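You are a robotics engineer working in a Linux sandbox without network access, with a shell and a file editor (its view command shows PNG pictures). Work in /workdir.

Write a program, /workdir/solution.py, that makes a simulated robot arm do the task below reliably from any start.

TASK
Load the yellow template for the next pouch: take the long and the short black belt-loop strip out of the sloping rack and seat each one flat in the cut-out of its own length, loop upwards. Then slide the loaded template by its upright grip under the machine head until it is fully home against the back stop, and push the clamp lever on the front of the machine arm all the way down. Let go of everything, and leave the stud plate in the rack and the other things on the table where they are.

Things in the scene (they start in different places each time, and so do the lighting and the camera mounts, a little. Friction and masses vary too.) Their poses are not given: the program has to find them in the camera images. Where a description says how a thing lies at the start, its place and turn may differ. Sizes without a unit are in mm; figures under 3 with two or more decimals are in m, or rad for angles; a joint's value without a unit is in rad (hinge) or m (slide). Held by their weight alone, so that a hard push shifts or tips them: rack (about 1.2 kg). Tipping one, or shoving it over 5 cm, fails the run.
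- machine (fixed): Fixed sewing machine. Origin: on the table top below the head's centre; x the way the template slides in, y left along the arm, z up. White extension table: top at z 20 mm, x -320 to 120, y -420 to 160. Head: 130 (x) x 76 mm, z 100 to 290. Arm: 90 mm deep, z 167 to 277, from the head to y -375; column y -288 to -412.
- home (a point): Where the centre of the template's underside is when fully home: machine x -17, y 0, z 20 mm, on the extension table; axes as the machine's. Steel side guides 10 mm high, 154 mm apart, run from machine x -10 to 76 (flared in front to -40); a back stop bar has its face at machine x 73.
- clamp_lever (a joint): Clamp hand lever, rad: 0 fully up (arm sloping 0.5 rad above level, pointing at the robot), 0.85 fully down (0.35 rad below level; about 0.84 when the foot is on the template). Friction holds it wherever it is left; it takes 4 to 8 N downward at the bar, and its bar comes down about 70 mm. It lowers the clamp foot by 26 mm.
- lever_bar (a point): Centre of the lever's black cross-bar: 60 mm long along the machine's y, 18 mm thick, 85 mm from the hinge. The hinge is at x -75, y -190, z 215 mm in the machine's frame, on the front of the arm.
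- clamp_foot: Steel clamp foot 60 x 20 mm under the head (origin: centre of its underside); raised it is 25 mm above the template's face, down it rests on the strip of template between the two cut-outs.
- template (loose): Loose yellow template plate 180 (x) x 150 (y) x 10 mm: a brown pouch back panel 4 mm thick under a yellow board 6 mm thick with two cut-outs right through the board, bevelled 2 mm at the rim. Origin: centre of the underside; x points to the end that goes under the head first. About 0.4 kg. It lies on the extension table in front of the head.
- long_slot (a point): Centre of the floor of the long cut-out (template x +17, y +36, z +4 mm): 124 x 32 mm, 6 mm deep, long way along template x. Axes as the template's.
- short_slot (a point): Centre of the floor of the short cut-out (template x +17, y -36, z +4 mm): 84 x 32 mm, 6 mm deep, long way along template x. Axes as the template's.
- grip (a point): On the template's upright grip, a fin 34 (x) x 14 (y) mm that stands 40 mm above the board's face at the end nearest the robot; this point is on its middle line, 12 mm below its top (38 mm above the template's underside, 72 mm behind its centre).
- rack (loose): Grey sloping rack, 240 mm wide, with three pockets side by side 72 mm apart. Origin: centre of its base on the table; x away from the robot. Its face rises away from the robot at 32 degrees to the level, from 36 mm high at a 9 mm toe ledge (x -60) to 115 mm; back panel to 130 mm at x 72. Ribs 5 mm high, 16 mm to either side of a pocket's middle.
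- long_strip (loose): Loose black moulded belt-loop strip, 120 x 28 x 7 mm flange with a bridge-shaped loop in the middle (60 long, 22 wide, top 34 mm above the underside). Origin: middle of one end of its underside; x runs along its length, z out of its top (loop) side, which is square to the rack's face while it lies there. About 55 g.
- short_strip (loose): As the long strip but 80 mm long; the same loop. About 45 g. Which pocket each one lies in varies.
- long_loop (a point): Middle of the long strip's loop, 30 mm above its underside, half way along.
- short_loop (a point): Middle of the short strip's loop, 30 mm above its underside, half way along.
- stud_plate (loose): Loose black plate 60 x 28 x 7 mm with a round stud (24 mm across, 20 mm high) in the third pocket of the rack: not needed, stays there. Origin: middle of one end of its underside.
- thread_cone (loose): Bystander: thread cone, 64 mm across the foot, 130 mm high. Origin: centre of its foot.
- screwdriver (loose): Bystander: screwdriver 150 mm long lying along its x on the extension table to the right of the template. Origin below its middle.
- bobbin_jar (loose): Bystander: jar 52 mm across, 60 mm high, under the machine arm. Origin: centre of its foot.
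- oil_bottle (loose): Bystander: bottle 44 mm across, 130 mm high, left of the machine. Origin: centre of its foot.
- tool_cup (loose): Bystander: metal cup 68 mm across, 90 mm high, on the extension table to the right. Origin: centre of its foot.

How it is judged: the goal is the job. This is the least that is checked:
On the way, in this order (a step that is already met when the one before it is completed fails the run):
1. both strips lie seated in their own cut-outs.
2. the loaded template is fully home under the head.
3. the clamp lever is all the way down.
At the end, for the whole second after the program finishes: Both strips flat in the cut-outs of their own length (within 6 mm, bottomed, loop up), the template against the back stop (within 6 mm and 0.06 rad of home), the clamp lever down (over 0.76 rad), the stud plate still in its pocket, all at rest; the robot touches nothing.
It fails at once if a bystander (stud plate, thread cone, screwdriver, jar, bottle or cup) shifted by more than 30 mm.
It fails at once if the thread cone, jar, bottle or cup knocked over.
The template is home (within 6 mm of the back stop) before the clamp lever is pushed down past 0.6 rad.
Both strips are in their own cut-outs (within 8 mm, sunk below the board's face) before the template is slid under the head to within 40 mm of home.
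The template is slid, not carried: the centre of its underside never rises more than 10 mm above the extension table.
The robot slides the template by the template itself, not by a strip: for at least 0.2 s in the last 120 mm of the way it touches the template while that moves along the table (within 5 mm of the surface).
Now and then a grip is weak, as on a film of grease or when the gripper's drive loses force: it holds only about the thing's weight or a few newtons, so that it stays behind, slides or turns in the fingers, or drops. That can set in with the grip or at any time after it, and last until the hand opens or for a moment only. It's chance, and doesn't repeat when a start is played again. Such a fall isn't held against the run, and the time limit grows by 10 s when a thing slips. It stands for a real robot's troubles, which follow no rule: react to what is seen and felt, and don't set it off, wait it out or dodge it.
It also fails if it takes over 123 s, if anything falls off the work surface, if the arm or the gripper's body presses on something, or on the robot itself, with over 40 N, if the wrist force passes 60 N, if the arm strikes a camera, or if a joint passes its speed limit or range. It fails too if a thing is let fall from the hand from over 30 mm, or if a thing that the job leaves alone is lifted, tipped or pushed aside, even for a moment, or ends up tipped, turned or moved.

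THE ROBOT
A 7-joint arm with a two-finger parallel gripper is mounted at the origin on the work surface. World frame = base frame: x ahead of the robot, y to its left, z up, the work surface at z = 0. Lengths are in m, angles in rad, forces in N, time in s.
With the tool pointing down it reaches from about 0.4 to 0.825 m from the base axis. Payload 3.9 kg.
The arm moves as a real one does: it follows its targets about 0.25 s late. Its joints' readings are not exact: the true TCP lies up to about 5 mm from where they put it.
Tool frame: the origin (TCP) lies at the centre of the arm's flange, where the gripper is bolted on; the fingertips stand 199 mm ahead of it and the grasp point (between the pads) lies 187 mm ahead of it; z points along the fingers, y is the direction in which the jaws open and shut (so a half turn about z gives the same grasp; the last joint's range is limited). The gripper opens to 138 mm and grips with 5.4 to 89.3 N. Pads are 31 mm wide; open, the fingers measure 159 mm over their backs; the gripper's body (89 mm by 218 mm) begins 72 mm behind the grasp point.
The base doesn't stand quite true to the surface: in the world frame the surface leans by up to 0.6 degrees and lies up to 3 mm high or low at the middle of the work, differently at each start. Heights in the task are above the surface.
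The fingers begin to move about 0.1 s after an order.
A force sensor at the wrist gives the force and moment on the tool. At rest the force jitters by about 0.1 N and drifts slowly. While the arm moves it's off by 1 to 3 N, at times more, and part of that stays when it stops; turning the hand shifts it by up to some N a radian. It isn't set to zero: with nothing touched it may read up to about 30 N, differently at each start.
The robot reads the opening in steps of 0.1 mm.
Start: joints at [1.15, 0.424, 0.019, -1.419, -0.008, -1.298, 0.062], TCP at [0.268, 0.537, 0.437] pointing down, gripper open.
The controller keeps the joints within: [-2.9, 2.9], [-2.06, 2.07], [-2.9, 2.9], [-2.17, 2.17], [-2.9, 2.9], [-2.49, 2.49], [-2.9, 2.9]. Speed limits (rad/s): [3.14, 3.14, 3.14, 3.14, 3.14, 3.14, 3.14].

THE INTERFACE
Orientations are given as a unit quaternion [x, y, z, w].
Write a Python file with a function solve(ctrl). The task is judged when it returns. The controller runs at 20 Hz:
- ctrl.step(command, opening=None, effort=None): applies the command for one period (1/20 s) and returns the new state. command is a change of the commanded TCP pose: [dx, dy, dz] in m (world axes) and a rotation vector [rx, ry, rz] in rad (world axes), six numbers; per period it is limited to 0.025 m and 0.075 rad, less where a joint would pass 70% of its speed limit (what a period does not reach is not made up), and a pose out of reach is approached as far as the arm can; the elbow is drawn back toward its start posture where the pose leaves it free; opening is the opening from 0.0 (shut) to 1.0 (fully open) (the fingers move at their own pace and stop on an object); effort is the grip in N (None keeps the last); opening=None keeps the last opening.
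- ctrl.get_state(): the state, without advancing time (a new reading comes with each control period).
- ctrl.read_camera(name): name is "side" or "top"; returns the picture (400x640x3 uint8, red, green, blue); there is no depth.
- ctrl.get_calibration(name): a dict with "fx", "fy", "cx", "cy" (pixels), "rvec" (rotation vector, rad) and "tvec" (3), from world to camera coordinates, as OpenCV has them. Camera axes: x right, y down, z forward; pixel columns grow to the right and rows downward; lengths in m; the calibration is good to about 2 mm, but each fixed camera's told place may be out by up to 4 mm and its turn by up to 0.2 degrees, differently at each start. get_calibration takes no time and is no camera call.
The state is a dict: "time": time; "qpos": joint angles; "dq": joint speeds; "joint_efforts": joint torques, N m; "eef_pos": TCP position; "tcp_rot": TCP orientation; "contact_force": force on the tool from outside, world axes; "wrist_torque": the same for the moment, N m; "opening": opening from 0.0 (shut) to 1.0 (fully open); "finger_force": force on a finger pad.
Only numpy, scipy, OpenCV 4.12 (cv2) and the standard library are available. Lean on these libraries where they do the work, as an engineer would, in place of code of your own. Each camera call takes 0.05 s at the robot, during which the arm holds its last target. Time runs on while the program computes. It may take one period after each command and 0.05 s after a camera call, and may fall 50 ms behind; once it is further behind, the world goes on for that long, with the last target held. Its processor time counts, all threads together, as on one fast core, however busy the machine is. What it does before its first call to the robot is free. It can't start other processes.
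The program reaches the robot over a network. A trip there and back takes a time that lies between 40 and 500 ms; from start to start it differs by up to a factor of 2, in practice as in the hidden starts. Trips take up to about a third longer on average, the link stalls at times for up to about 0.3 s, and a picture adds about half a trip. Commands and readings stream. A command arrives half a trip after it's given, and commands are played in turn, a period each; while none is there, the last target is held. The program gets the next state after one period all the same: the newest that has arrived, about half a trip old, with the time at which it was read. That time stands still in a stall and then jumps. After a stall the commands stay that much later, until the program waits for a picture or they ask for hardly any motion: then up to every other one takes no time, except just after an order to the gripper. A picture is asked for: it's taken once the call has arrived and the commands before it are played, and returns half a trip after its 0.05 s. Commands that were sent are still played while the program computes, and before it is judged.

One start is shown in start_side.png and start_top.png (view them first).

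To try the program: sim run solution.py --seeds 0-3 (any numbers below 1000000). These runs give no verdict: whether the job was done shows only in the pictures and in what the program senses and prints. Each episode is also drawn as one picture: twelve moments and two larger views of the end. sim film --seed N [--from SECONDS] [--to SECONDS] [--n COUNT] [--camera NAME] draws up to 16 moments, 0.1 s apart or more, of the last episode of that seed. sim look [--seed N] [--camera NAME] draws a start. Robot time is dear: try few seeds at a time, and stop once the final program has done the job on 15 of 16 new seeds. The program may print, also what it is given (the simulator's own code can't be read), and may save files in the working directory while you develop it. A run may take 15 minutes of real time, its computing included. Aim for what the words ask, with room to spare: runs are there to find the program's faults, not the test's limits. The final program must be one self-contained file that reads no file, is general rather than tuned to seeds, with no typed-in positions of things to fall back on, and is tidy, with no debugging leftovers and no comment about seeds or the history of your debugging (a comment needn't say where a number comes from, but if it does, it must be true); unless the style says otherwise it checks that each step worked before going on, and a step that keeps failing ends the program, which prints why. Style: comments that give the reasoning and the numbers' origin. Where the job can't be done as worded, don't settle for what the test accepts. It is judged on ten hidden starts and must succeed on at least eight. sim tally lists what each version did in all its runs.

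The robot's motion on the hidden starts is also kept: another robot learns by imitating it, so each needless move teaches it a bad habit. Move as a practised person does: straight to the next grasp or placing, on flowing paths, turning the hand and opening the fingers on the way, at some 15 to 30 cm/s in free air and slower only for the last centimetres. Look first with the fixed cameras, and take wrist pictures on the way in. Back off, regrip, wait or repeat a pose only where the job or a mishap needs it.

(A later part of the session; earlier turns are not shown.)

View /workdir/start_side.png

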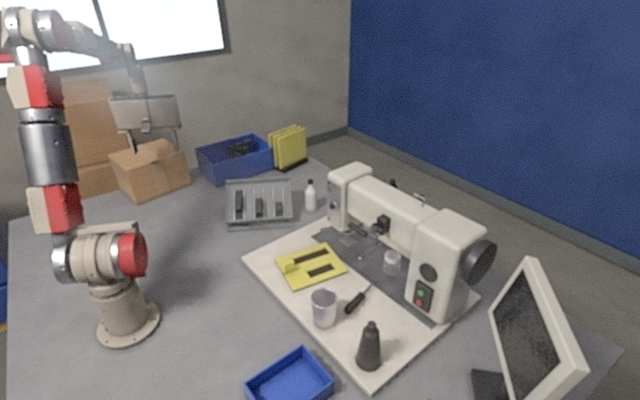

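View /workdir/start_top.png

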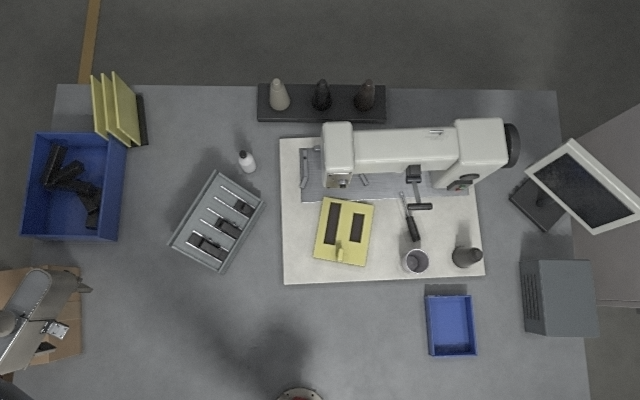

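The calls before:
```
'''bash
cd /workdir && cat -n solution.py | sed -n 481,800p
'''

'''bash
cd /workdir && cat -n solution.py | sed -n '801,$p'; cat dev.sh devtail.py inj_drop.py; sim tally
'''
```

```text
   481	
   482	
   483	def coordinates(frame):
   484	    return np.r_[frame[:3, 3], Rotation.from_matrix(frame[:3, :3]).as_euler("ZYX")]
   485	
   486	
   487	def path(start, legs):
   488	    """Hand coordinates, one row a period, along legs of (frame, peak speed).
   489	
   490	    Each leg is a minimum-jerk stroke (peak speed 1.875 d/t, peak acceleration 5.8 d/t^2) that
   491	    begins before the one before it has ended, so the hand rounds the corners without stopping.
   492	    """
   493	    here, end, last, strokes = coordinates(start), 0.0, 0.0, []
   494	    for frame, speed in legs:
   495	        change = coordinates(frame) - here
   496	        distance = np.linalg.norm(change[:3])
   497	        duration = max(1.875 * distance / speed, np.sqrt(5.8 * distance / ACCELERATION),
   498	                       1.875 * np.linalg.norm(change[3:]) / TURN_SPEED, 2 * PERIOD)
   499	        begin = end - min(0.55 * duration, 0.85 * last)
   500	        strokes.append((begin, duration, change))
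   501	        here, end, last = here + change, begin + duration, duration
   502	    times = np.arange(PERIOD, end + PERIOD, PERIOD)
   503	    rows = np.tile(coordinates(start), (len(times), 1))
   504	    for begin, duration, change in strokes:
   505	        u = np.clip((times - begin) / duration, 0, 1)
   506	        rows += np.outer(u ** 3 * (10 - 15 * u + 6 * u ** 2), change)
   507	    # Between two poses within reach the wrist may come too near the shoulder: bow the path outward.
   508	    stretch = rows[:, :3] + Rotation.from_euler("ZYX", rows[:, 3:]).apply(WRIST) - SHOULDER
   509	    length = np.linalg.norm(stretch, axis=1, keepdims=True)
   510	    rows[:, :3] += np.maximum(LEAST_STRETCH - length, 0) * stretch / length
   511	    return rows
   512	
   513	
   514	def within_reach(hand):
   515	    return np.linalg.norm(apply(hand, WRIST) - SHOULDER) > LEAST_STRETCH + 8 * MM
   516	
   517	
   518	def most_lean(frame, limit):
   519	    """The greatest lean, up to limit, that the arm can give the hand at this frame."""
   520	    leans = np.arange(limit, -16 * DEG, -DEG)
   521	    return next((lean for lean in leans if within_reach(frame @ at(lean=lean))), leans[-1])
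   522	
   523	
   524	# The hand as boxes with rounded upright edges: centre, half size, radius (mm). The task's
   525	# 89 mm body is, in the pictures, 56 mm thick with a small housing on its -x side.
   526	HAND_BOXES = [((0, 0, 130), (28, 109, 58), 18), ((-44, 0, 95), (19, 18, 23), 0),    # body, housing
   527	              ((0, 0, 30), (16, 38, 42), 0), ((0, 0, 240), (24, 24, 55), 24),       # fingers, shaft
   528	              ((0, 0, 335), (46, 85, 48), 0)]                                       # wrist
   529	
   530	
   531	def clearance(rows, obstacles, load=None):
   532	    """Least distance (mm) from obstacle spheres (x, y, z, radius) to the hand and its load along a path."""
   533	    rotations = Rotation.from_euler("ZYX", rows[:, 3:]).as_matrix()
   534	    local = (obstacles[:, :3] - rows[:, None, :3]) @ rotations
   535	    parts = [(local, box) for box in HAND_BOXES]
   536	    if load is not None:
   537	        strip, grasp = load
   538	        parts.append((apply(grasp, local), ((0, 0, 3.5), (strip.length / 2, 14, 3.5), 0)))
   539	    least = np.inf
   540	    for points, (centre, half, radius) in parts:
   541	        outside = np.maximum(np.abs(points / MM - centre) - half + (radius, radius, 0), 0)
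   542	        sideways = np.maximum(np.linalg.norm(outside[..., :2], axis=-1) - radius, 0)
   543	        least = min(least, (np.hypot(sideways, outside[..., 2]) - obstacles[:, 3] / MM).min())
   544	    return least
   545	
   546	
   547	def spheres(frame, balls):
   548	    balls = np.array(balls, float) * MM
   549	    return np.c_[apply(frame, balls[:, :3]), balls[:, 3]]
   550	
   551	
   552	def machine_spheres(machine):
   553	    """Lever bar and rod, the head's front, and its knob (which ends at x -88 in the pictures)."""
   554	    bar = lever_bar(0)
   555	    return spheres(machine, [(*(bar + (0, y, 0)), 10) for y in range(-24, 25, 8)]
   556	                   + [(*(bar + share * ((-75, -190, 215) - bar)), 6) for share in np.linspace(0.2, 1, 5)]
   557	                   + [(-58, y, z, 10) for y in range(-30, 31, 15) for z in range(108, 290, 16)]
   558	                   + [(-76, -12, 175, 14)])
   559	
   560	
   561	def clutter_spheres(machine, rack, template):
   562	    """What a hand low over the table may meet: rack and parts, white table, fin and loops."""
   563	    across = range(-108, 109, 27)
   564	    return np.vstack([spheres(rack @ RACK_FACE, [(x, y, 12, 15) for x in range(15, 150, 26) for y in across]),
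   565	                      spheres(rack, [(-55, y, z, 14) for y in across for z in (12, 32)]),
   566	                      spheres(machine, [(x, y, 5, 15) for x in range(-305, 0, 28) for y in range(145, -60, -28)]),
   567	                      spheres(template, [(-72, 0, 33, 18)] + [(x, y, 24, 14) for x in (0, 34) for y in (-36, 36)])])
   568	
   569	
   570	def first_with_room(options, room, wanted):
   571	    """The first option that has the wanted room, or else the roomiest."""
   572	    rated = []
   573	    for option in options:
   574	        rated.append((room(option), option))
   575	        if rated[-1][0] >= wanted:
   576	            break
   577	    return max(rated, key=lambda pair: pair[0])[1]
   578	
   579	
   580	# ------------------------------------------------------------------------ the arm
   581	
   582	# The controller's target begins at the task's start pose (yaw from the given joint angles);
   583	# the first readings lie a few mm off it.
   584	START = at(268, 537, 437.5 - 187, yaw=1.1075)
   585	
   586	
   587	class Arm:
   588	    """Streams hand poses. Frames are as the camera sees them; bias turns them into the arm's."""
   589	
   590	    def __init__(self, ctrl):
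   591	        self.ctrl = ctrl
   592	        self.state = ctrl.get_state()
   593	        self.command = START
   594	        self.bias = np.zeros(3)
   595	        self.order = (None, None)
   596	        self.forces = deque([self.state["contact_force"]], maxlen=8)
   597	
   598	    @property
   599	    def target(self):
   600	        return shifted(self.command, -self.bias)
   601	
   602	    @property
   603	    def hand(self):
   604	        tool = pose(self.state["eef_pos"] - self.bias)
   605	        tool[:3, :3] = Rotation.from_quat(self.state["tcp_rot"]).as_matrix() @ np.diag([1, -1, -1])
   606	        return tool @ pose((0, 0, -GRASP_TO_FLANGE))
   607	
   608	    @property
   609	    def width(self):
   610	        return self.state["opening"] * 138
   611	
   612	    def mean_force(self):
   613	        """The sensor has no zero of its own, so the readings of the last 0.4 s serve as one."""
   614	        return np.median(self.forces, axis=0)
   615	
   616	    def fingers(self, width, effort=None):
   617	        """Order an opening (mm) with the next step."""
   618	        self.order = (width / 138, effort)
   619	
   620	    def step(self, frame):
   621	        command, flange = shifted(frame, self.bias), (0, 0, GRASP_TO_FLANGE)
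   622	        turn = Rotation.from_matrix(command[:3, :3] @ self.command[:3, :3].T).as_rotvec()
   623	        self.state = self.ctrl.step(np.r_[apply(command, flange) - apply(self.command, flange), turn], *self.order)
   624	        self.command, self.order = command, (None, None)
   625	        self.forces.append(self.state["contact_force"])
   626	
   627	    def wait(self, seconds):
   628	        for _ in range(round(seconds / PERIOD)):
   629	            self.step(self.target)
   630	
   631	    def follow(self, rows, stop=lambda: False):
   632	        """True if the path was run to its end, False if stop() cut it short."""
   633	        for row in rows:
   634	            self.step(pose(row[:3], *row[3:]))
   635	            if stop():
   636	                return False
   637	        return True
   638	
   639	    def move(self, legs, stop=lambda: False):
   640	        return self.follow(path(self.target, legs), stop)
   641	
   642	    def feel(self, rows, direction, speed, distance, force, stop=lambda: False):
   643	        """Run a path that flows into a creep of up to distance (mm); True if it met this force.
   644	
   645	        A force is felt about 0.5 s after the command that caused it and the arm is stiff
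   646	        (about 7 N/mm), so only a creep of about 1 cm/s keeps the overshoot light.
   647	        """
   648	        blend, late = 4, 10     # periods: of creep within the path, and of waiting for the last readings
   649	        creep = np.r_[np.arange(0, distance * MM, speed * PERIOD), np.full(late, distance * MM)]
   650	        end = rows[-1, :3]
   651	        rows = np.vstack([rows, np.tile(rows[-1], (len(creep) - blend, 1))])
   652	        rows[-len(creep):, :3] += np.outer(creep, direction)
   653	        zero, creeping = self.mean_force(), False
   654	        for row in rows:
   655	            self.step(pose(row[:3], *row[3:]))
   656	            if not creeping and (self.hand[:3, 3] - end) @ direction > -6 * MM:
   657	                zero, creeping = self.mean_force(), True    # what resisted on the way does not count
   658	            if (zero - self.state["contact_force"]) @ direction > (force if creeping else force + 12):
   659	                return True
   660	            if stop():
   661	                break
   662	        return False
   663	
   664	    def picture(self):
   665	        view = View(self.ctrl.read_camera("top"), self.ctrl.get_calibration("top"))
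   666	        self.state = self.ctrl.get_state()
   667	        return view
   668	
   669	    def settle(self):
   670	        """After a fast move the arm lags, then sways by several mm for up to a second."""
   671	        for n in range(40):
   672	            off = np.linalg.norm((self.hand - self.target)[:3, 3])
   673	            if off < 3 * MM and np.abs(self.state["dq"][:4]).max() < 0.05:
   674	                print("settle", n)
   675	                return
   676	            self.wait(PERIOD)
   677	        # It is not coming: the controller has dropped a part of a command that it could not reach.
   678	        print("RESYNC")
   679	        self.command = shifted(self.hand, self.bias)
   680	
   681	    def look(self):
   682	        """A picture of the hand. No reading comes at that very moment, so it has to be at rest."""
   683	        self.settle()
   684	        return self.picture()
   685	
   686	
   687	# ------------------------------------------------------------------------ the job
   688	
   689	GRASP_HEIGHT = 32       # on the loop's bar, with the fingertips 13 mm above the flange
   690	LIGHT_GRIP = 8          # N: ample for a strip, yet things can swivel and slip in the pads
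   691	FIRM_GRIP = 13          # N: enough to turn the template by its fin
   692	OPEN = 52               # mm: 15 mm of play on either side of a loop, clear of the next one
   693	FIN = at(-73, 0, 40)    # grasp point on the template's fin
   694	# A strip goes in with its heel a little low: that leaves room between the hand and the
   695	# machine's head, and the heel finds the cut-out first.
   696	ENTRY_PITCH = 6 * DEG
   697	# On its side a strip lies 96 degrees from upright; let go at less than about 45 it falls on its flange.
   698	TURN_OVER = 70 * DEG
   699	
   700	
   701	class Job:
   702	    def __init__(self, ctrl):
   703	        self.arm = Arm(ctrl)
   704	        view = self.first_view = self.arm.picture()
   705	        self.template = find_template(view)
   706	        self.machine = find_machine(view, self.template)
   707	        self.rack, pockets = find_rack(view, self.machine)
   708	        self.obstacles = machine_spheres(self.machine)
   709	        bottle = find_bottle(view, self.machine, self.rack)
   710	        if bottle is not None:
   711	            self.obstacles = np.vstack([self.obstacles,
   712	                                        spheres(bottle, [(0, 0, 119, 14), (0, 0, 85, 24), (0, 0, 55, 24)])])
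   713	        self.pockets = {strip: self.rack @ RACK_FACE @ at(strip.length / 2, pockets[strip.length])
   714	                        for strip in (LONG, SHORT)}
   715	        self.bare = {strip: brownness(view, self.template, strip) for strip in (LONG, SHORT)}
   716	        self.to_load = dict(self.pockets)   # the strips that are not in the template, and where they lie
   717	        self.rack_bias = None
   718	        self.template_biases = []
   719	        self.leave = []                     # legs that take the open hand clear of what it last held
   720	
   721	    # ---- planning
   722	
   723	    def room(self, legs, load=None):
   724	        return clearance(path(self.arm.target, legs)[::2], self.obstacles, load)
   725	
   726	    def arc(self, leave, arrive, load=None):
   727	        """Join two lists of legs, going no higher than it takes to pass the obstacles."""
   728	        first, (last, speed) = leave[-1][0] if leave else self.arm.target, arrive[0]
   729	
   730	        def over(rise):
   731	            top = max(first[2, 3], last[2, 3]) / MM + rise
   732	            return (leave[:-1] + [(raised(first, top - first[2, 3] / MM), FAST),
   733	                                  (raised(last, top - last[2, 3] / MM), speed)] + arrive)
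   734	
   735	        ends = clearance(np.array([coordinates(self.arm.target)] + [coordinates(f) for f, _ in leave + arrive]),
   736	                         self.obstacles, load)
   737	        return first_with_room([leave + arrive] + [over(rise) for rise in (20, 45, 70, 100)],
   738	                               lambda legs: self.room(legs, load), min(15, ends - 3))
   739	
   740	    def grasp_for(self, lying):
   741	        """The hand in the strip's frame: square to it, unless reach or an obstacle call for a lean."""
   742	        def room(grasp):
   743	            poses = [raised(lying @ grasp, lift) for lift in (0, 25, 50)]
   744	            if not all(map(within_reach, poses)):
   745	                return -np.inf
   746	            return clearance(np.array([coordinates(p) for p in poses]), self.obstacles)
   747	
   748	        leans = np.radians([0, -4, 4, -8, 8, -12, 12, -16, -20, -24, -28])
   749	        grasp = first_with_room([at(z=GRASP_HEIGHT, lean=lean) for lean in leans], room, 10)
   750	        if room(grasp) < 0:
   751	            raise Failure("a strip lies where the hand cannot get at it")
   752	        return grasp
   753	
   754	    def viewpoint(self, strip, grasp):
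   755	        """Hand pose on the way in at which the camera sees the strip's nose against a light ground.
   756	
   757	        That is above the template's left edge, with the nose short of the grey steel bed
   758	        (machine x -85), and with the hand leaning back out of the camera's line of sight.
   759	        """
   760	        x = min(17, -112 - strip.length / 2 - relative(self.machine, self.template @ at(0, 87))[0])
   761	        ground = 10 if strip is LONG else 38    # the short strip goes on over the other's loop
   762	        place = self.template @ at(x, 87, ground + 12 + GRASP_HEIGHT)
   763	        lean = most_lean(raised(place, 15), 20 * DEG)
   764	        return raised(place, strip.length / 2 * abs(np.sin(lean - lean_of(grasp)))) @ at(lean=lean)
   765	
   766	    def seating_legs(self, strip, grasp):
   767	        """From the viewpoint to just above the cut-out, with a lean that clears the head and the lever."""
   768	        slot = self.template @ slot_of(strip) @ at(z=GRASP_HEIGHT)
   769	
   770	        def legs(lean):
   771	            pitch = lean - lean_of(grasp)
   772	            # Coming down flat, the strip swivels in the pads and its low end slides outward.
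   773	            # That end may stick instead, so it is aimed no more than 1.5 mm inside its place.
   774	            slide = GRASP_HEIGHT * abs(np.sin(pitch)) + strip.length / 2 * (1 - np.cos(pitch))
   775	            seat = slot @ at(-np.sign(pitch) * max(slide - 1.5, 0), lean=lean)
   776	            low = strip.length / 2 * abs(np.sin(pitch))
   777	            down = [(raised(seat, low + 20), CAREFUL), (raised(seat, low + 10), 0.05)]
   778	            if strip is LONG:
   779	                return down
   780	            return [(raised(seat @ at(0, 25), low + 44), BRISK)] + down
   781	
   782	        # More than 14 degrees either way would bring the body down to the height of the cup.
   783	        leans = np.arange(most_lean(slot, 14 * DEG), -14.1 * DEG, -2 * DEG)
   784	        leans = sorted(leans, key=lambda lean: abs(lean - lean_of(grasp) - ENTRY_PITCH))
   785	        return first_with_room(map(legs, leans), lambda way: self.room(way, (strip, grasp)), 7)
   786	
   787	    def on_lever(self, angle, height):
   788	        """Shut fingertips at a height above the bar, midway along its 10 mm of travel in x.
   789	
   790	        The lean keeps their front edge off the lever's rod, which slopes up when it is down.
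   791	        """
   792	        return self.machine @ at(-155, -190, lever_bar(angle)[2] + 9 + 12 + height, lean=10 * DEG)
   793	
   794	    # ---- steps; each returns whether it worked
   795	
   796	    def still_seated(self, strips):
   797	        """Look at the template, which may have been nudged, and at the strips last put into it."""
   798	        view = self.arm.picture()
   799	        template = track_template(view, self.template)
   800	        if template is None:
```

```text
   801	            return False
   802	        print("moved", np.array(relative(self.template, template)), *[overhangs(view, template, s) for s in (LONG, SHORT)], np.array([self.bare[s] - brownness(view, template, s) for s in (LONG, SHORT)]) * 100)
   803	        self.template = template
   804	        return all(lies_within(view, template, strip) for strip in strips)
   805	
   806	    def grip(self, width, effort, check):
   807	        """Shut the fingers once the arm has settled; that moment serves to check strips already placed."""
   808	        arm = self.arm
   809	        if check and not self.still_seated(check):
   810	            return False
   811	        arm.settle()
   812	        arm.fingers(0, effort)
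   813	        for _ in range(30):
   814	            arm.wait(PERIOD)
   815	            if arm.width < width + 1.5:
   816	                break
   817	        return abs(arm.width - width) < 1.5
   818	
   819	    def release(self, back):
   820	        """Open, and note the leg that will take the fingers back mm along the tool."""
   821	        self.arm.fingers(OPEN)
   822	        self.arm.wait(PERIOD)   # enough: the fingers answer sooner than the arm does
   823	        self.leave = [(self.arm.target @ at(z=back), BRISK)]
   824	
   825	    def loaded(self):
   826	        return [strip for strip in (LONG, SHORT) if strip not in self.to_load]
   827	
   828	    def pick(self, strip, grasp):
   829	        arm, lying = self.arm, self.to_load[strip]
   830	        there = lying @ grasp
   831	        arm.fingers(OPEN)
   832	        if self.rack_bias is None:
   833	            arm.move(self.arc([], [(raised(there, 85), FAST), (raised(there, 35), 0.11)]))
   834	            error = plate_error(arm.look(), arm.hand)
   835	            print("plate", error / MM)
   836	            if error is None:
   837	                raise Failure("the hand was not found in the picture")
   838	            self.rack_bias = arm.bias = arm.bias + error
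   839	            arm.move([(there, CAREFUL)])
   840	        else:
   841	            near_template = relative(self.machine, lying)[1] < 160 and self.template_biases
   842	            self.use_bias(np.median(self.template_biases, axis=0) if near_template else self.rack_bias)
   843	            arm.move(self.arc(self.leave, [(raised(there, 55), FAST), (there, 0.11)]))
   844	        # Above the template the hand hides the other strip, and the survey has just seen it.
   845	        check = self.loaded() if lying is self.pockets[strip] else []
   846	        return self.grip(LOOP_WIDTH, LIGHT_GRIP, check)
   847	
   848	    def use_bias(self, bias):
   849	        """Change the arm's correction without changing the way out."""
   850	        self.leave = [(shifted(frame, self.arm.bias - bias), speed) for frame, speed in self.leave]
   851	        self.arm.bias = bias
   852	
   853	    def load(self, strip):
   854	        arm, lying = self.arm, self.to_load[strip]
   855	        grasp = self.grasp_for(lying)
   856	        if not self.pick(strip, grasp):
   857	            return False
   858	
   859	        def dropped():
   860	            return arm.width < LOOP_WIDTH - 4
   861	
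   862	        self.leave = [(raised(lying @ grasp, 48), BRISK)]   # straight up takes the heel off the ledge
   863	        if self.template_biases:
   864	            self.use_bias(np.median(self.template_biases, axis=0))
   865	        if not arm.move(self.arc(self.leave, [(self.viewpoint(strip, grasp), FAST)], (strip, grasp)), dropped):
   866	            return False
   867	        view = arm.look()
   868	        if dropped():
   869	            return False
   870	        error = nose_error(view, arm.hand @ np.linalg.inv(grasp), strip)
   871	        print("nose", error if error is None else error / MM)
   872	        if error is None:
   873	            error = plate_error(view, arm.hand)     # less exact; the next picture checks the result
   874	        if error is not None:
   875	            arm.bias = arm.bias + error
   876	        self.template_biases.append(arm.bias)
   877	
   878	        legs = self.seating_legs(strip, grasp)
   879	        felt = arm.feel(path(arm.target, legs), -UP, 0.010, 40, 6.5, dropped)
   880	        print("lean", round(lean_of(arm.target) / DEG), round(lean_of(grasp) / DEG), "felt", felt, round((arm.hand[2, 3] - self.template[2, 3]) / MM - 4 - GRASP_HEIGHT, 1), (arm.hand - arm.target)[:2, 3] / MM)
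   881	        self.release(28)
   882	        if strip is SHORT:      # out from under the lever before the hand rises or leans any further
   883	            self.leave.append((self.leave[0][0] @ at(-12, 36), BRISK))
   884	        if felt:
   885	            del self.to_load[strip]
   886	        return felt
   887	
   888	    def slide(self, check):
   889	        """Square the template up in front of the guides, then push it to the stop."""
   890	        arm = self.arm
   891	        self.use_bias(np.median(self.template_biases, axis=0))
   892	        x, y, yaw = relative(self.machine, self.template)
   893	        # At home the hand must lean 24 degrees to clear the head's knob. Near the robot the
   894	        # elbow does not allow that, so the pads swivel on the fin during the push.
   895	        fin = self.template @ FIN
   896	        lean = most_lean(fin, (14 if x < -120 else 24) * DEG)
   897	        fin = fin @ at(lean=lean)
   898	        arm.fingers(OPEN)
   899	        arm.move(self.arc(self.leave, [(fin @ at(z=36), BRISK), (fin, CAREFUL)]))
   900	        if not self.grip(FIN_WIDTH, FIRM_GRIP, check):
   901	            return False
   902	        self.all_seen = True
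   903	
   904	        # The guides' flare begins at machine x -40, which the template's front reaches at -130.
   905	        in_line = abs(y) < 4 and abs(yaw) < 0.03
   906	        square = self.machine @ at(max(x, -140) if in_line else -140, 0, 20) @ FIN
   907	        home = self.machine @ HOME @ at(-3) @ FIN
   908	        legs = [(square @ at(lean=most_lean(square, lean)), 0.09), (home @ at(lean=most_lean(home, 24 * DEG)), 0.15)]
   909	        rows = path(arm.target, legs)
   910	        turned = len(path(arm.target, legs[:1])) * 3 // 4
   911	        zero = arm.mean_force()
   912	
   913	        def amiss():
   914	            jammed = np.linalg.norm((arm.state["contact_force"] - zero)[:2]) > 22
   915	            return jammed or abs(arm.width - FIN_WIDTH) > 4 or relative(home, arm.hand)[0] > 11
   916	
   917	        felt = arm.follow(rows[:turned], amiss)
   918	        if felt:
   919	            arm.fingers(0, LIGHT_GRIP)
   920	            felt = arm.feel(rows[turned:], self.machine[:3, 0], 0.014, 24, 5, amiss)
   921	        print("slide", felt, np.array(relative(self.machine @ HOME @ FIN, arm.hand)))
   922	        self.release(50)
   923	
   924	        # On to the lever; from above it the camera sees how far the template has really gone.
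   925	        rows = path(arm.target, self.leave + [(self.beside_lever(), FAST), (self.on_lever(0, 20), FAST)])
   926	        arm.follow(rows[:len(rows) // 2])
   927	        arm.fingers(0, FIRM_GRIP)
   928	        arm.follow(rows[len(rows) // 2:])
   929	        self.leave = [(self.beside_lever(), FAST)]
   930	        view = arm.picture()
   931	        at_home = track_template(view, self.machine @ HOME)
   932	        if at_home is not None:
   933	            x, y, yaw = relative(self.machine @ HOME, at_home)
   934	            print("home", np.array([x, y, yaw]))
   935	            if abs(x) < 3.5 and abs(y) < 4.5 and abs(yaw) < 0.04:   # the task allows 6 mm and 0.06
   936	                return True
   937	        self.template = track_template(view, self.machine @ at(-100, 0, 20), 40, 0.4)
   938	        if self.template is None:
   939	            raise Failure("the template was lost from view")
   940	        return False
   941	
   942	    def beside_lever(self):
   943	        """High enough for the gripper's body to pass over the raised lever, and back from the head."""
   944	        return self.machine @ at(-170, -25, 295, lean=10 * DEG)
   945	
   946	    def push_lever(self):
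   947	        """Down to the stop; the lever itself resists with less than the 9 N that end the push."""
   948	        arm = self.arm
   949	        felt = arm.feel(path(arm.target, [(self.on_lever(0.84, 4), CAREFUL)]), -UP, 0.008, 20, 7)
   950	        short_by = (arm.hand - self.on_lever(0.84, 0))[2, 3] / MM
   951	        print("lever", felt, round(short_by, 1))
   952	        done = felt and abs(short_by) < 8   # heights are known to about that
   953	        arm.move([(raised(arm.target, 45) if done else self.on_lever(0, 20), BRISK)])
   954	        return done
   955	
   956	    def turning_spot(self, strip):
   957	        """Hand pose for setting down a strip that has been turned; the roomiest one near the robot."""
   958	        fingers = (strip._replace(length=165), at(yaw=np.pi / 2))   # the open hand is that wide
   959	        spots = []
   960	        for x, y, heading in itertools.product(range(-300, -139, 32), (95, 125, 205, 235, 265), (-1.7, -1.2, -0.7, 0.7, 1.2, 1.7)):
   961	            ground = self.machine @ at(x, y, 20 if y < 160 else 0)
   962	            bearing = np.arctan2(ground[1, 3], ground[0, 3])
   963	            hand = pose(ground[:3, 3], bearing + heading) @ at(z=28, lean=-TURN_OVER)
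   964	            on_template = np.all(np.abs(relative(self.template, ground)[:2]) < (130, 115))
   965	            if within_reach(hand) and within_reach(raised(ground, GRASP_HEIGHT)) and not on_template:
   966	                spots.append(hand)
   967	        spot = first_with_room(spots, lambda hand: clearance(coordinates(hand)[None], self.obstacles, fingers), np.inf)
   968	        print("spot", np.array(relative(self.machine, spot)), clearance(coordinates(spot)[None], self.obstacles, fingers))
   969	        if clearance(coordinates(spot)[None], self.obstacles, fingers) < 2:
   970	            raise Failure(f"there is no room to stand the {strip.name} up")
   971	        return spot
   972	
   973	    def turn_over(self, strip, lowest):
   974	        """Pinch a toppled strip by its ends and tip it toward the hand's +x; the hand goes down to lowest at most."""
   975	        arm, spot = self.arm, self.turning_spot(strip)
   976	        arm.fingers(138)
   977	        # By touch: one finger may come down on the white table's edge, and the pinch still holds there.
   978	        legs = self.arc(self.leave, [(raised(lowest, 110), FAST), (raised(lowest, 38), CAREFUL)])
   979	        if arm.feel(path(arm.target, legs), -UP, 0.012, 38, 4):
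   980	            arm.move([(raised(arm.hand, 2), CAREFUL)])
   981	        if self.grip(strip.length, FIRM_GRIP, []):
   982	            high = raised(pose(spot[:3, 3], yaw_of(spot)), 130)
   983	            legs = [(raised(arm.target, 140), FAST), (high, BRISK), (raised(spot, 110), BRISK), (raised(spot, 4), CAREFUL)]
   984	            arm.feel(path(arm.target, legs), -UP, 0.012, 25, 4)
   985	        arm.fingers(138)
   986	        arm.wait(0.5)
   987	        self.leave = [(raised(arm.target, 140), BRISK)]
   988	
   989	    def stayed_behind(self, strip):
   990	        """The commonest slip: the hand came away empty and the strip is still in its pocket."""
   991	        if self.arm.width > FIN_WIDTH or self.to_load[strip] is not self.pockets[strip]:
   992	            return False
   993	        self.leave = []
   994	        return unchanged(self.arm.picture(), self.first_view, self.pockets[strip], strip)
   995	
   996	    def survey(self):
   997	        """After a mishap: let go, clear the camera's view and find the template and the strips."""
   998	        arm = self.arm
   999	        if arm.width < OPEN - 5 or not self.leave:
  1000	            self.release(45)
  1001	        arm.move(self.arc(self.leave + [(raised(self.leave[-1][0], 30), BRISK)], [(START, FAST)]))
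  1002	        self.leave = []
  1003	        view = arm.look()
  1004	        self.template = track_template(view, self.template, 12, 0.2)
  1005	        if self.template is None:
  1006	            raise Failure("the template was lost from view")
  1007	        surfaces = [(self.rack @ RACK_FACE @ at(z=3), (0, 150), (-120, 120)),
  1008	                    (self.template @ at(z=8), (-90, 90), (-75, 75)),
  1009	                    (self.machine @ at(z=20), (-320, 0), (-150, 160)),
  1010	                    (self.machine, (-400, 100), (160, 600))]
  1011	        for strip in (LONG, SHORT):
  1012	            in_slot = self.bare[strip] - brownness(view, self.template, strip) > 0.025
  1013	            if self.to_load.get(strip) is self.pockets[strip] and unchanged(view, self.first_view, self.pockets[strip], strip):
  1014	                continue
  1015	            if in_slot and lies_within(view, self.template, strip):
  1016	                self.to_load.pop(strip, None)
  1017	                continue
  1018	            lying = find_fallen(view, self.first_view, surfaces, strip)
  1019	            if lying is None and in_slot:
  1020	                right, front, left, rear = np.maximum(np.nan_to_num(overhangs(view, self.template, strip), nan=8) - 1, 0)
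  1021	                lying = self.template @ slot_of(strip) @ at(front - rear, left - right, 3)
  1022	            if lying is None:
  1023	                raise Failure(f"the {strip.name} was not found")
  1024	            print("found", strip.name, np.array(relative(self.machine, lying)), lying[2, 3] / MM, in_slot)
  1025	            self.to_load[strip] = lying
  1026	
  1027	    def run(self):
  1028	        tries = Counter()
  1029	
  1030	        def count(step):
  1031	            tries[step] += 1
  1032	            if tries[step] > ATTEMPTS:
  1033	                raise Failure(f"{step} failed {ATTEMPTS} times")
  1034	
  1035	        self.all_seen = False
  1036	        while True:
  1037	            if self.to_load:
  1038	                strip = max(self.to_load, key=lambda strip: strip.length)
  1039	                count(f"loading the {strip.name}")
  1040	                if not self.load(strip) and not self.stayed_behind(strip):
  1041	                    self.survey()
  1042	                continue
  1043	            count("sliding the template home")
  1044	            if self.slide([] if self.all_seen else [SHORT]):
  1045	                break
  1046	            if not self.all_seen:
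  1047	                self.survey()
  1048	        while True:
  1049	            count("pushing the lever down")
  1050	            if self.push_lever():
  1051	                return
  1052	
  1053	
  1054	def solve(ctrl):
  1055	    try:
  1056	        Job(ctrl).run()
  1057	    except Failure as failure:
  1058	        print(f"Stopped: {failure}.")
cat solution.py devtail.py $EXTRA > x.py; sim run x.py --seeds $1


import pickle as _pk
np.set_printoptions(precision=2, suppress=True)
class _Proxy:
    def __init__(s,c): s.c=c; s.log=[]; s.pics=[]; s.job=None
    def step(s,cmd,opening=None,effort=None):
        st=s.c.step(cmd,opening,effort); s.log.append((coordinates(s.job.arm.command),st,s.job.arm.bias.copy())); return st
    def get_state(s): return s.c.get_state()
    def get_calibration(s,n): return s.c.get_calibration(n)
    def read_camera(s,n):
        im=s.c.read_camera(n); s.pics.append((im,s.c.get_calibration(n),s.c.get_state(),getattr(s.job,'template',None))); return im
_solve=solve
_init=Job.__init__
def _i(self,ctrl): ctrl.job=self; _init(self,ctrl)
Job.__init__=_i
def solve(ctrl):
    p=_Proxy(ctrl)
    try: _solve(p)
    finally:
        j=p.job; k=round(p.pics[0][1]['tvec'][0]*1e5)%100000
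        print('id',k,'t',round(ctrl.get_state()['time'],1))
        p.read_camera('top')
        _pk.dump(dict(log=p.log,pics=p.pics,M=getattr(j,'machine',None),K=getattr(j,'rack',None),pockets={s.length:v for s,v in getattr(j,'pockets',{}).items()}),open('/workdir/data/r_%d.pkl'%k,'wb'))
_step=_Proxy.step
def _s(s,cmd,opening=None,effort=None):
    j=s.job; st=s.c.get_state(); s.__dict__.setdefault('done',set()); s.__dict__.setdefault('k',0)
    if s.k:
        s.k-=1
        if opening is None: opening=0. if s.k==0 else None
    elif abs(st['opening']*138-22)<1.5 and j.to_load:
        strip=max(j.to_load,key=lambda q:q.length); y=relative(j.machine,j.arm.target)[1]; y0=relative(j.machine,j.pockets[strip])[1]
        if strip not in s.done and y<y0-(y0-90)*(0.3 if strip is LONG else 0.8): s.done.add(strip); opening=27/138; s.k=4; print('INJECT drop',strip.name,st['time'])
    return _step(s,cmd,opening,effort)
_Proxy.step=_s
version 1, grab.py: 4 runs, on seeds 0-3; peak wrist force 1 N, highest fall 0 mm, largest shift of a thing to be left alone 0 mm
version 2, x.py: 2 runs, on seeds 2-3; peak wrist force 28 N, highest fall 0 mm, largest shift of a thing to be left alone 5 mm
version 3, x.py: 2 runs, on seeds 2-3; peak wrist force 32 N, highest fall 0 mm, largest shift of a thing to be left alone 1 mm
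version 4, x.py: 4 runs, on seeds 1-3,49; peak wrist force 30 N, highest fall 1 mm, largest shift of a thing to be left alone 5 mm
version 5, x.py: 4 runs, on seeds 100-103; peak wrist force 30 N, highest fall 1 mm, largest shift of a thing to be left alone 6 mm
version 6, x.py: 4 runs, on seeds 104-107; peak wrist force 10 N, highest fall 60 mm, largest shift of a thing to be left alone 4 mm
The program as it stands hasn't run.
```

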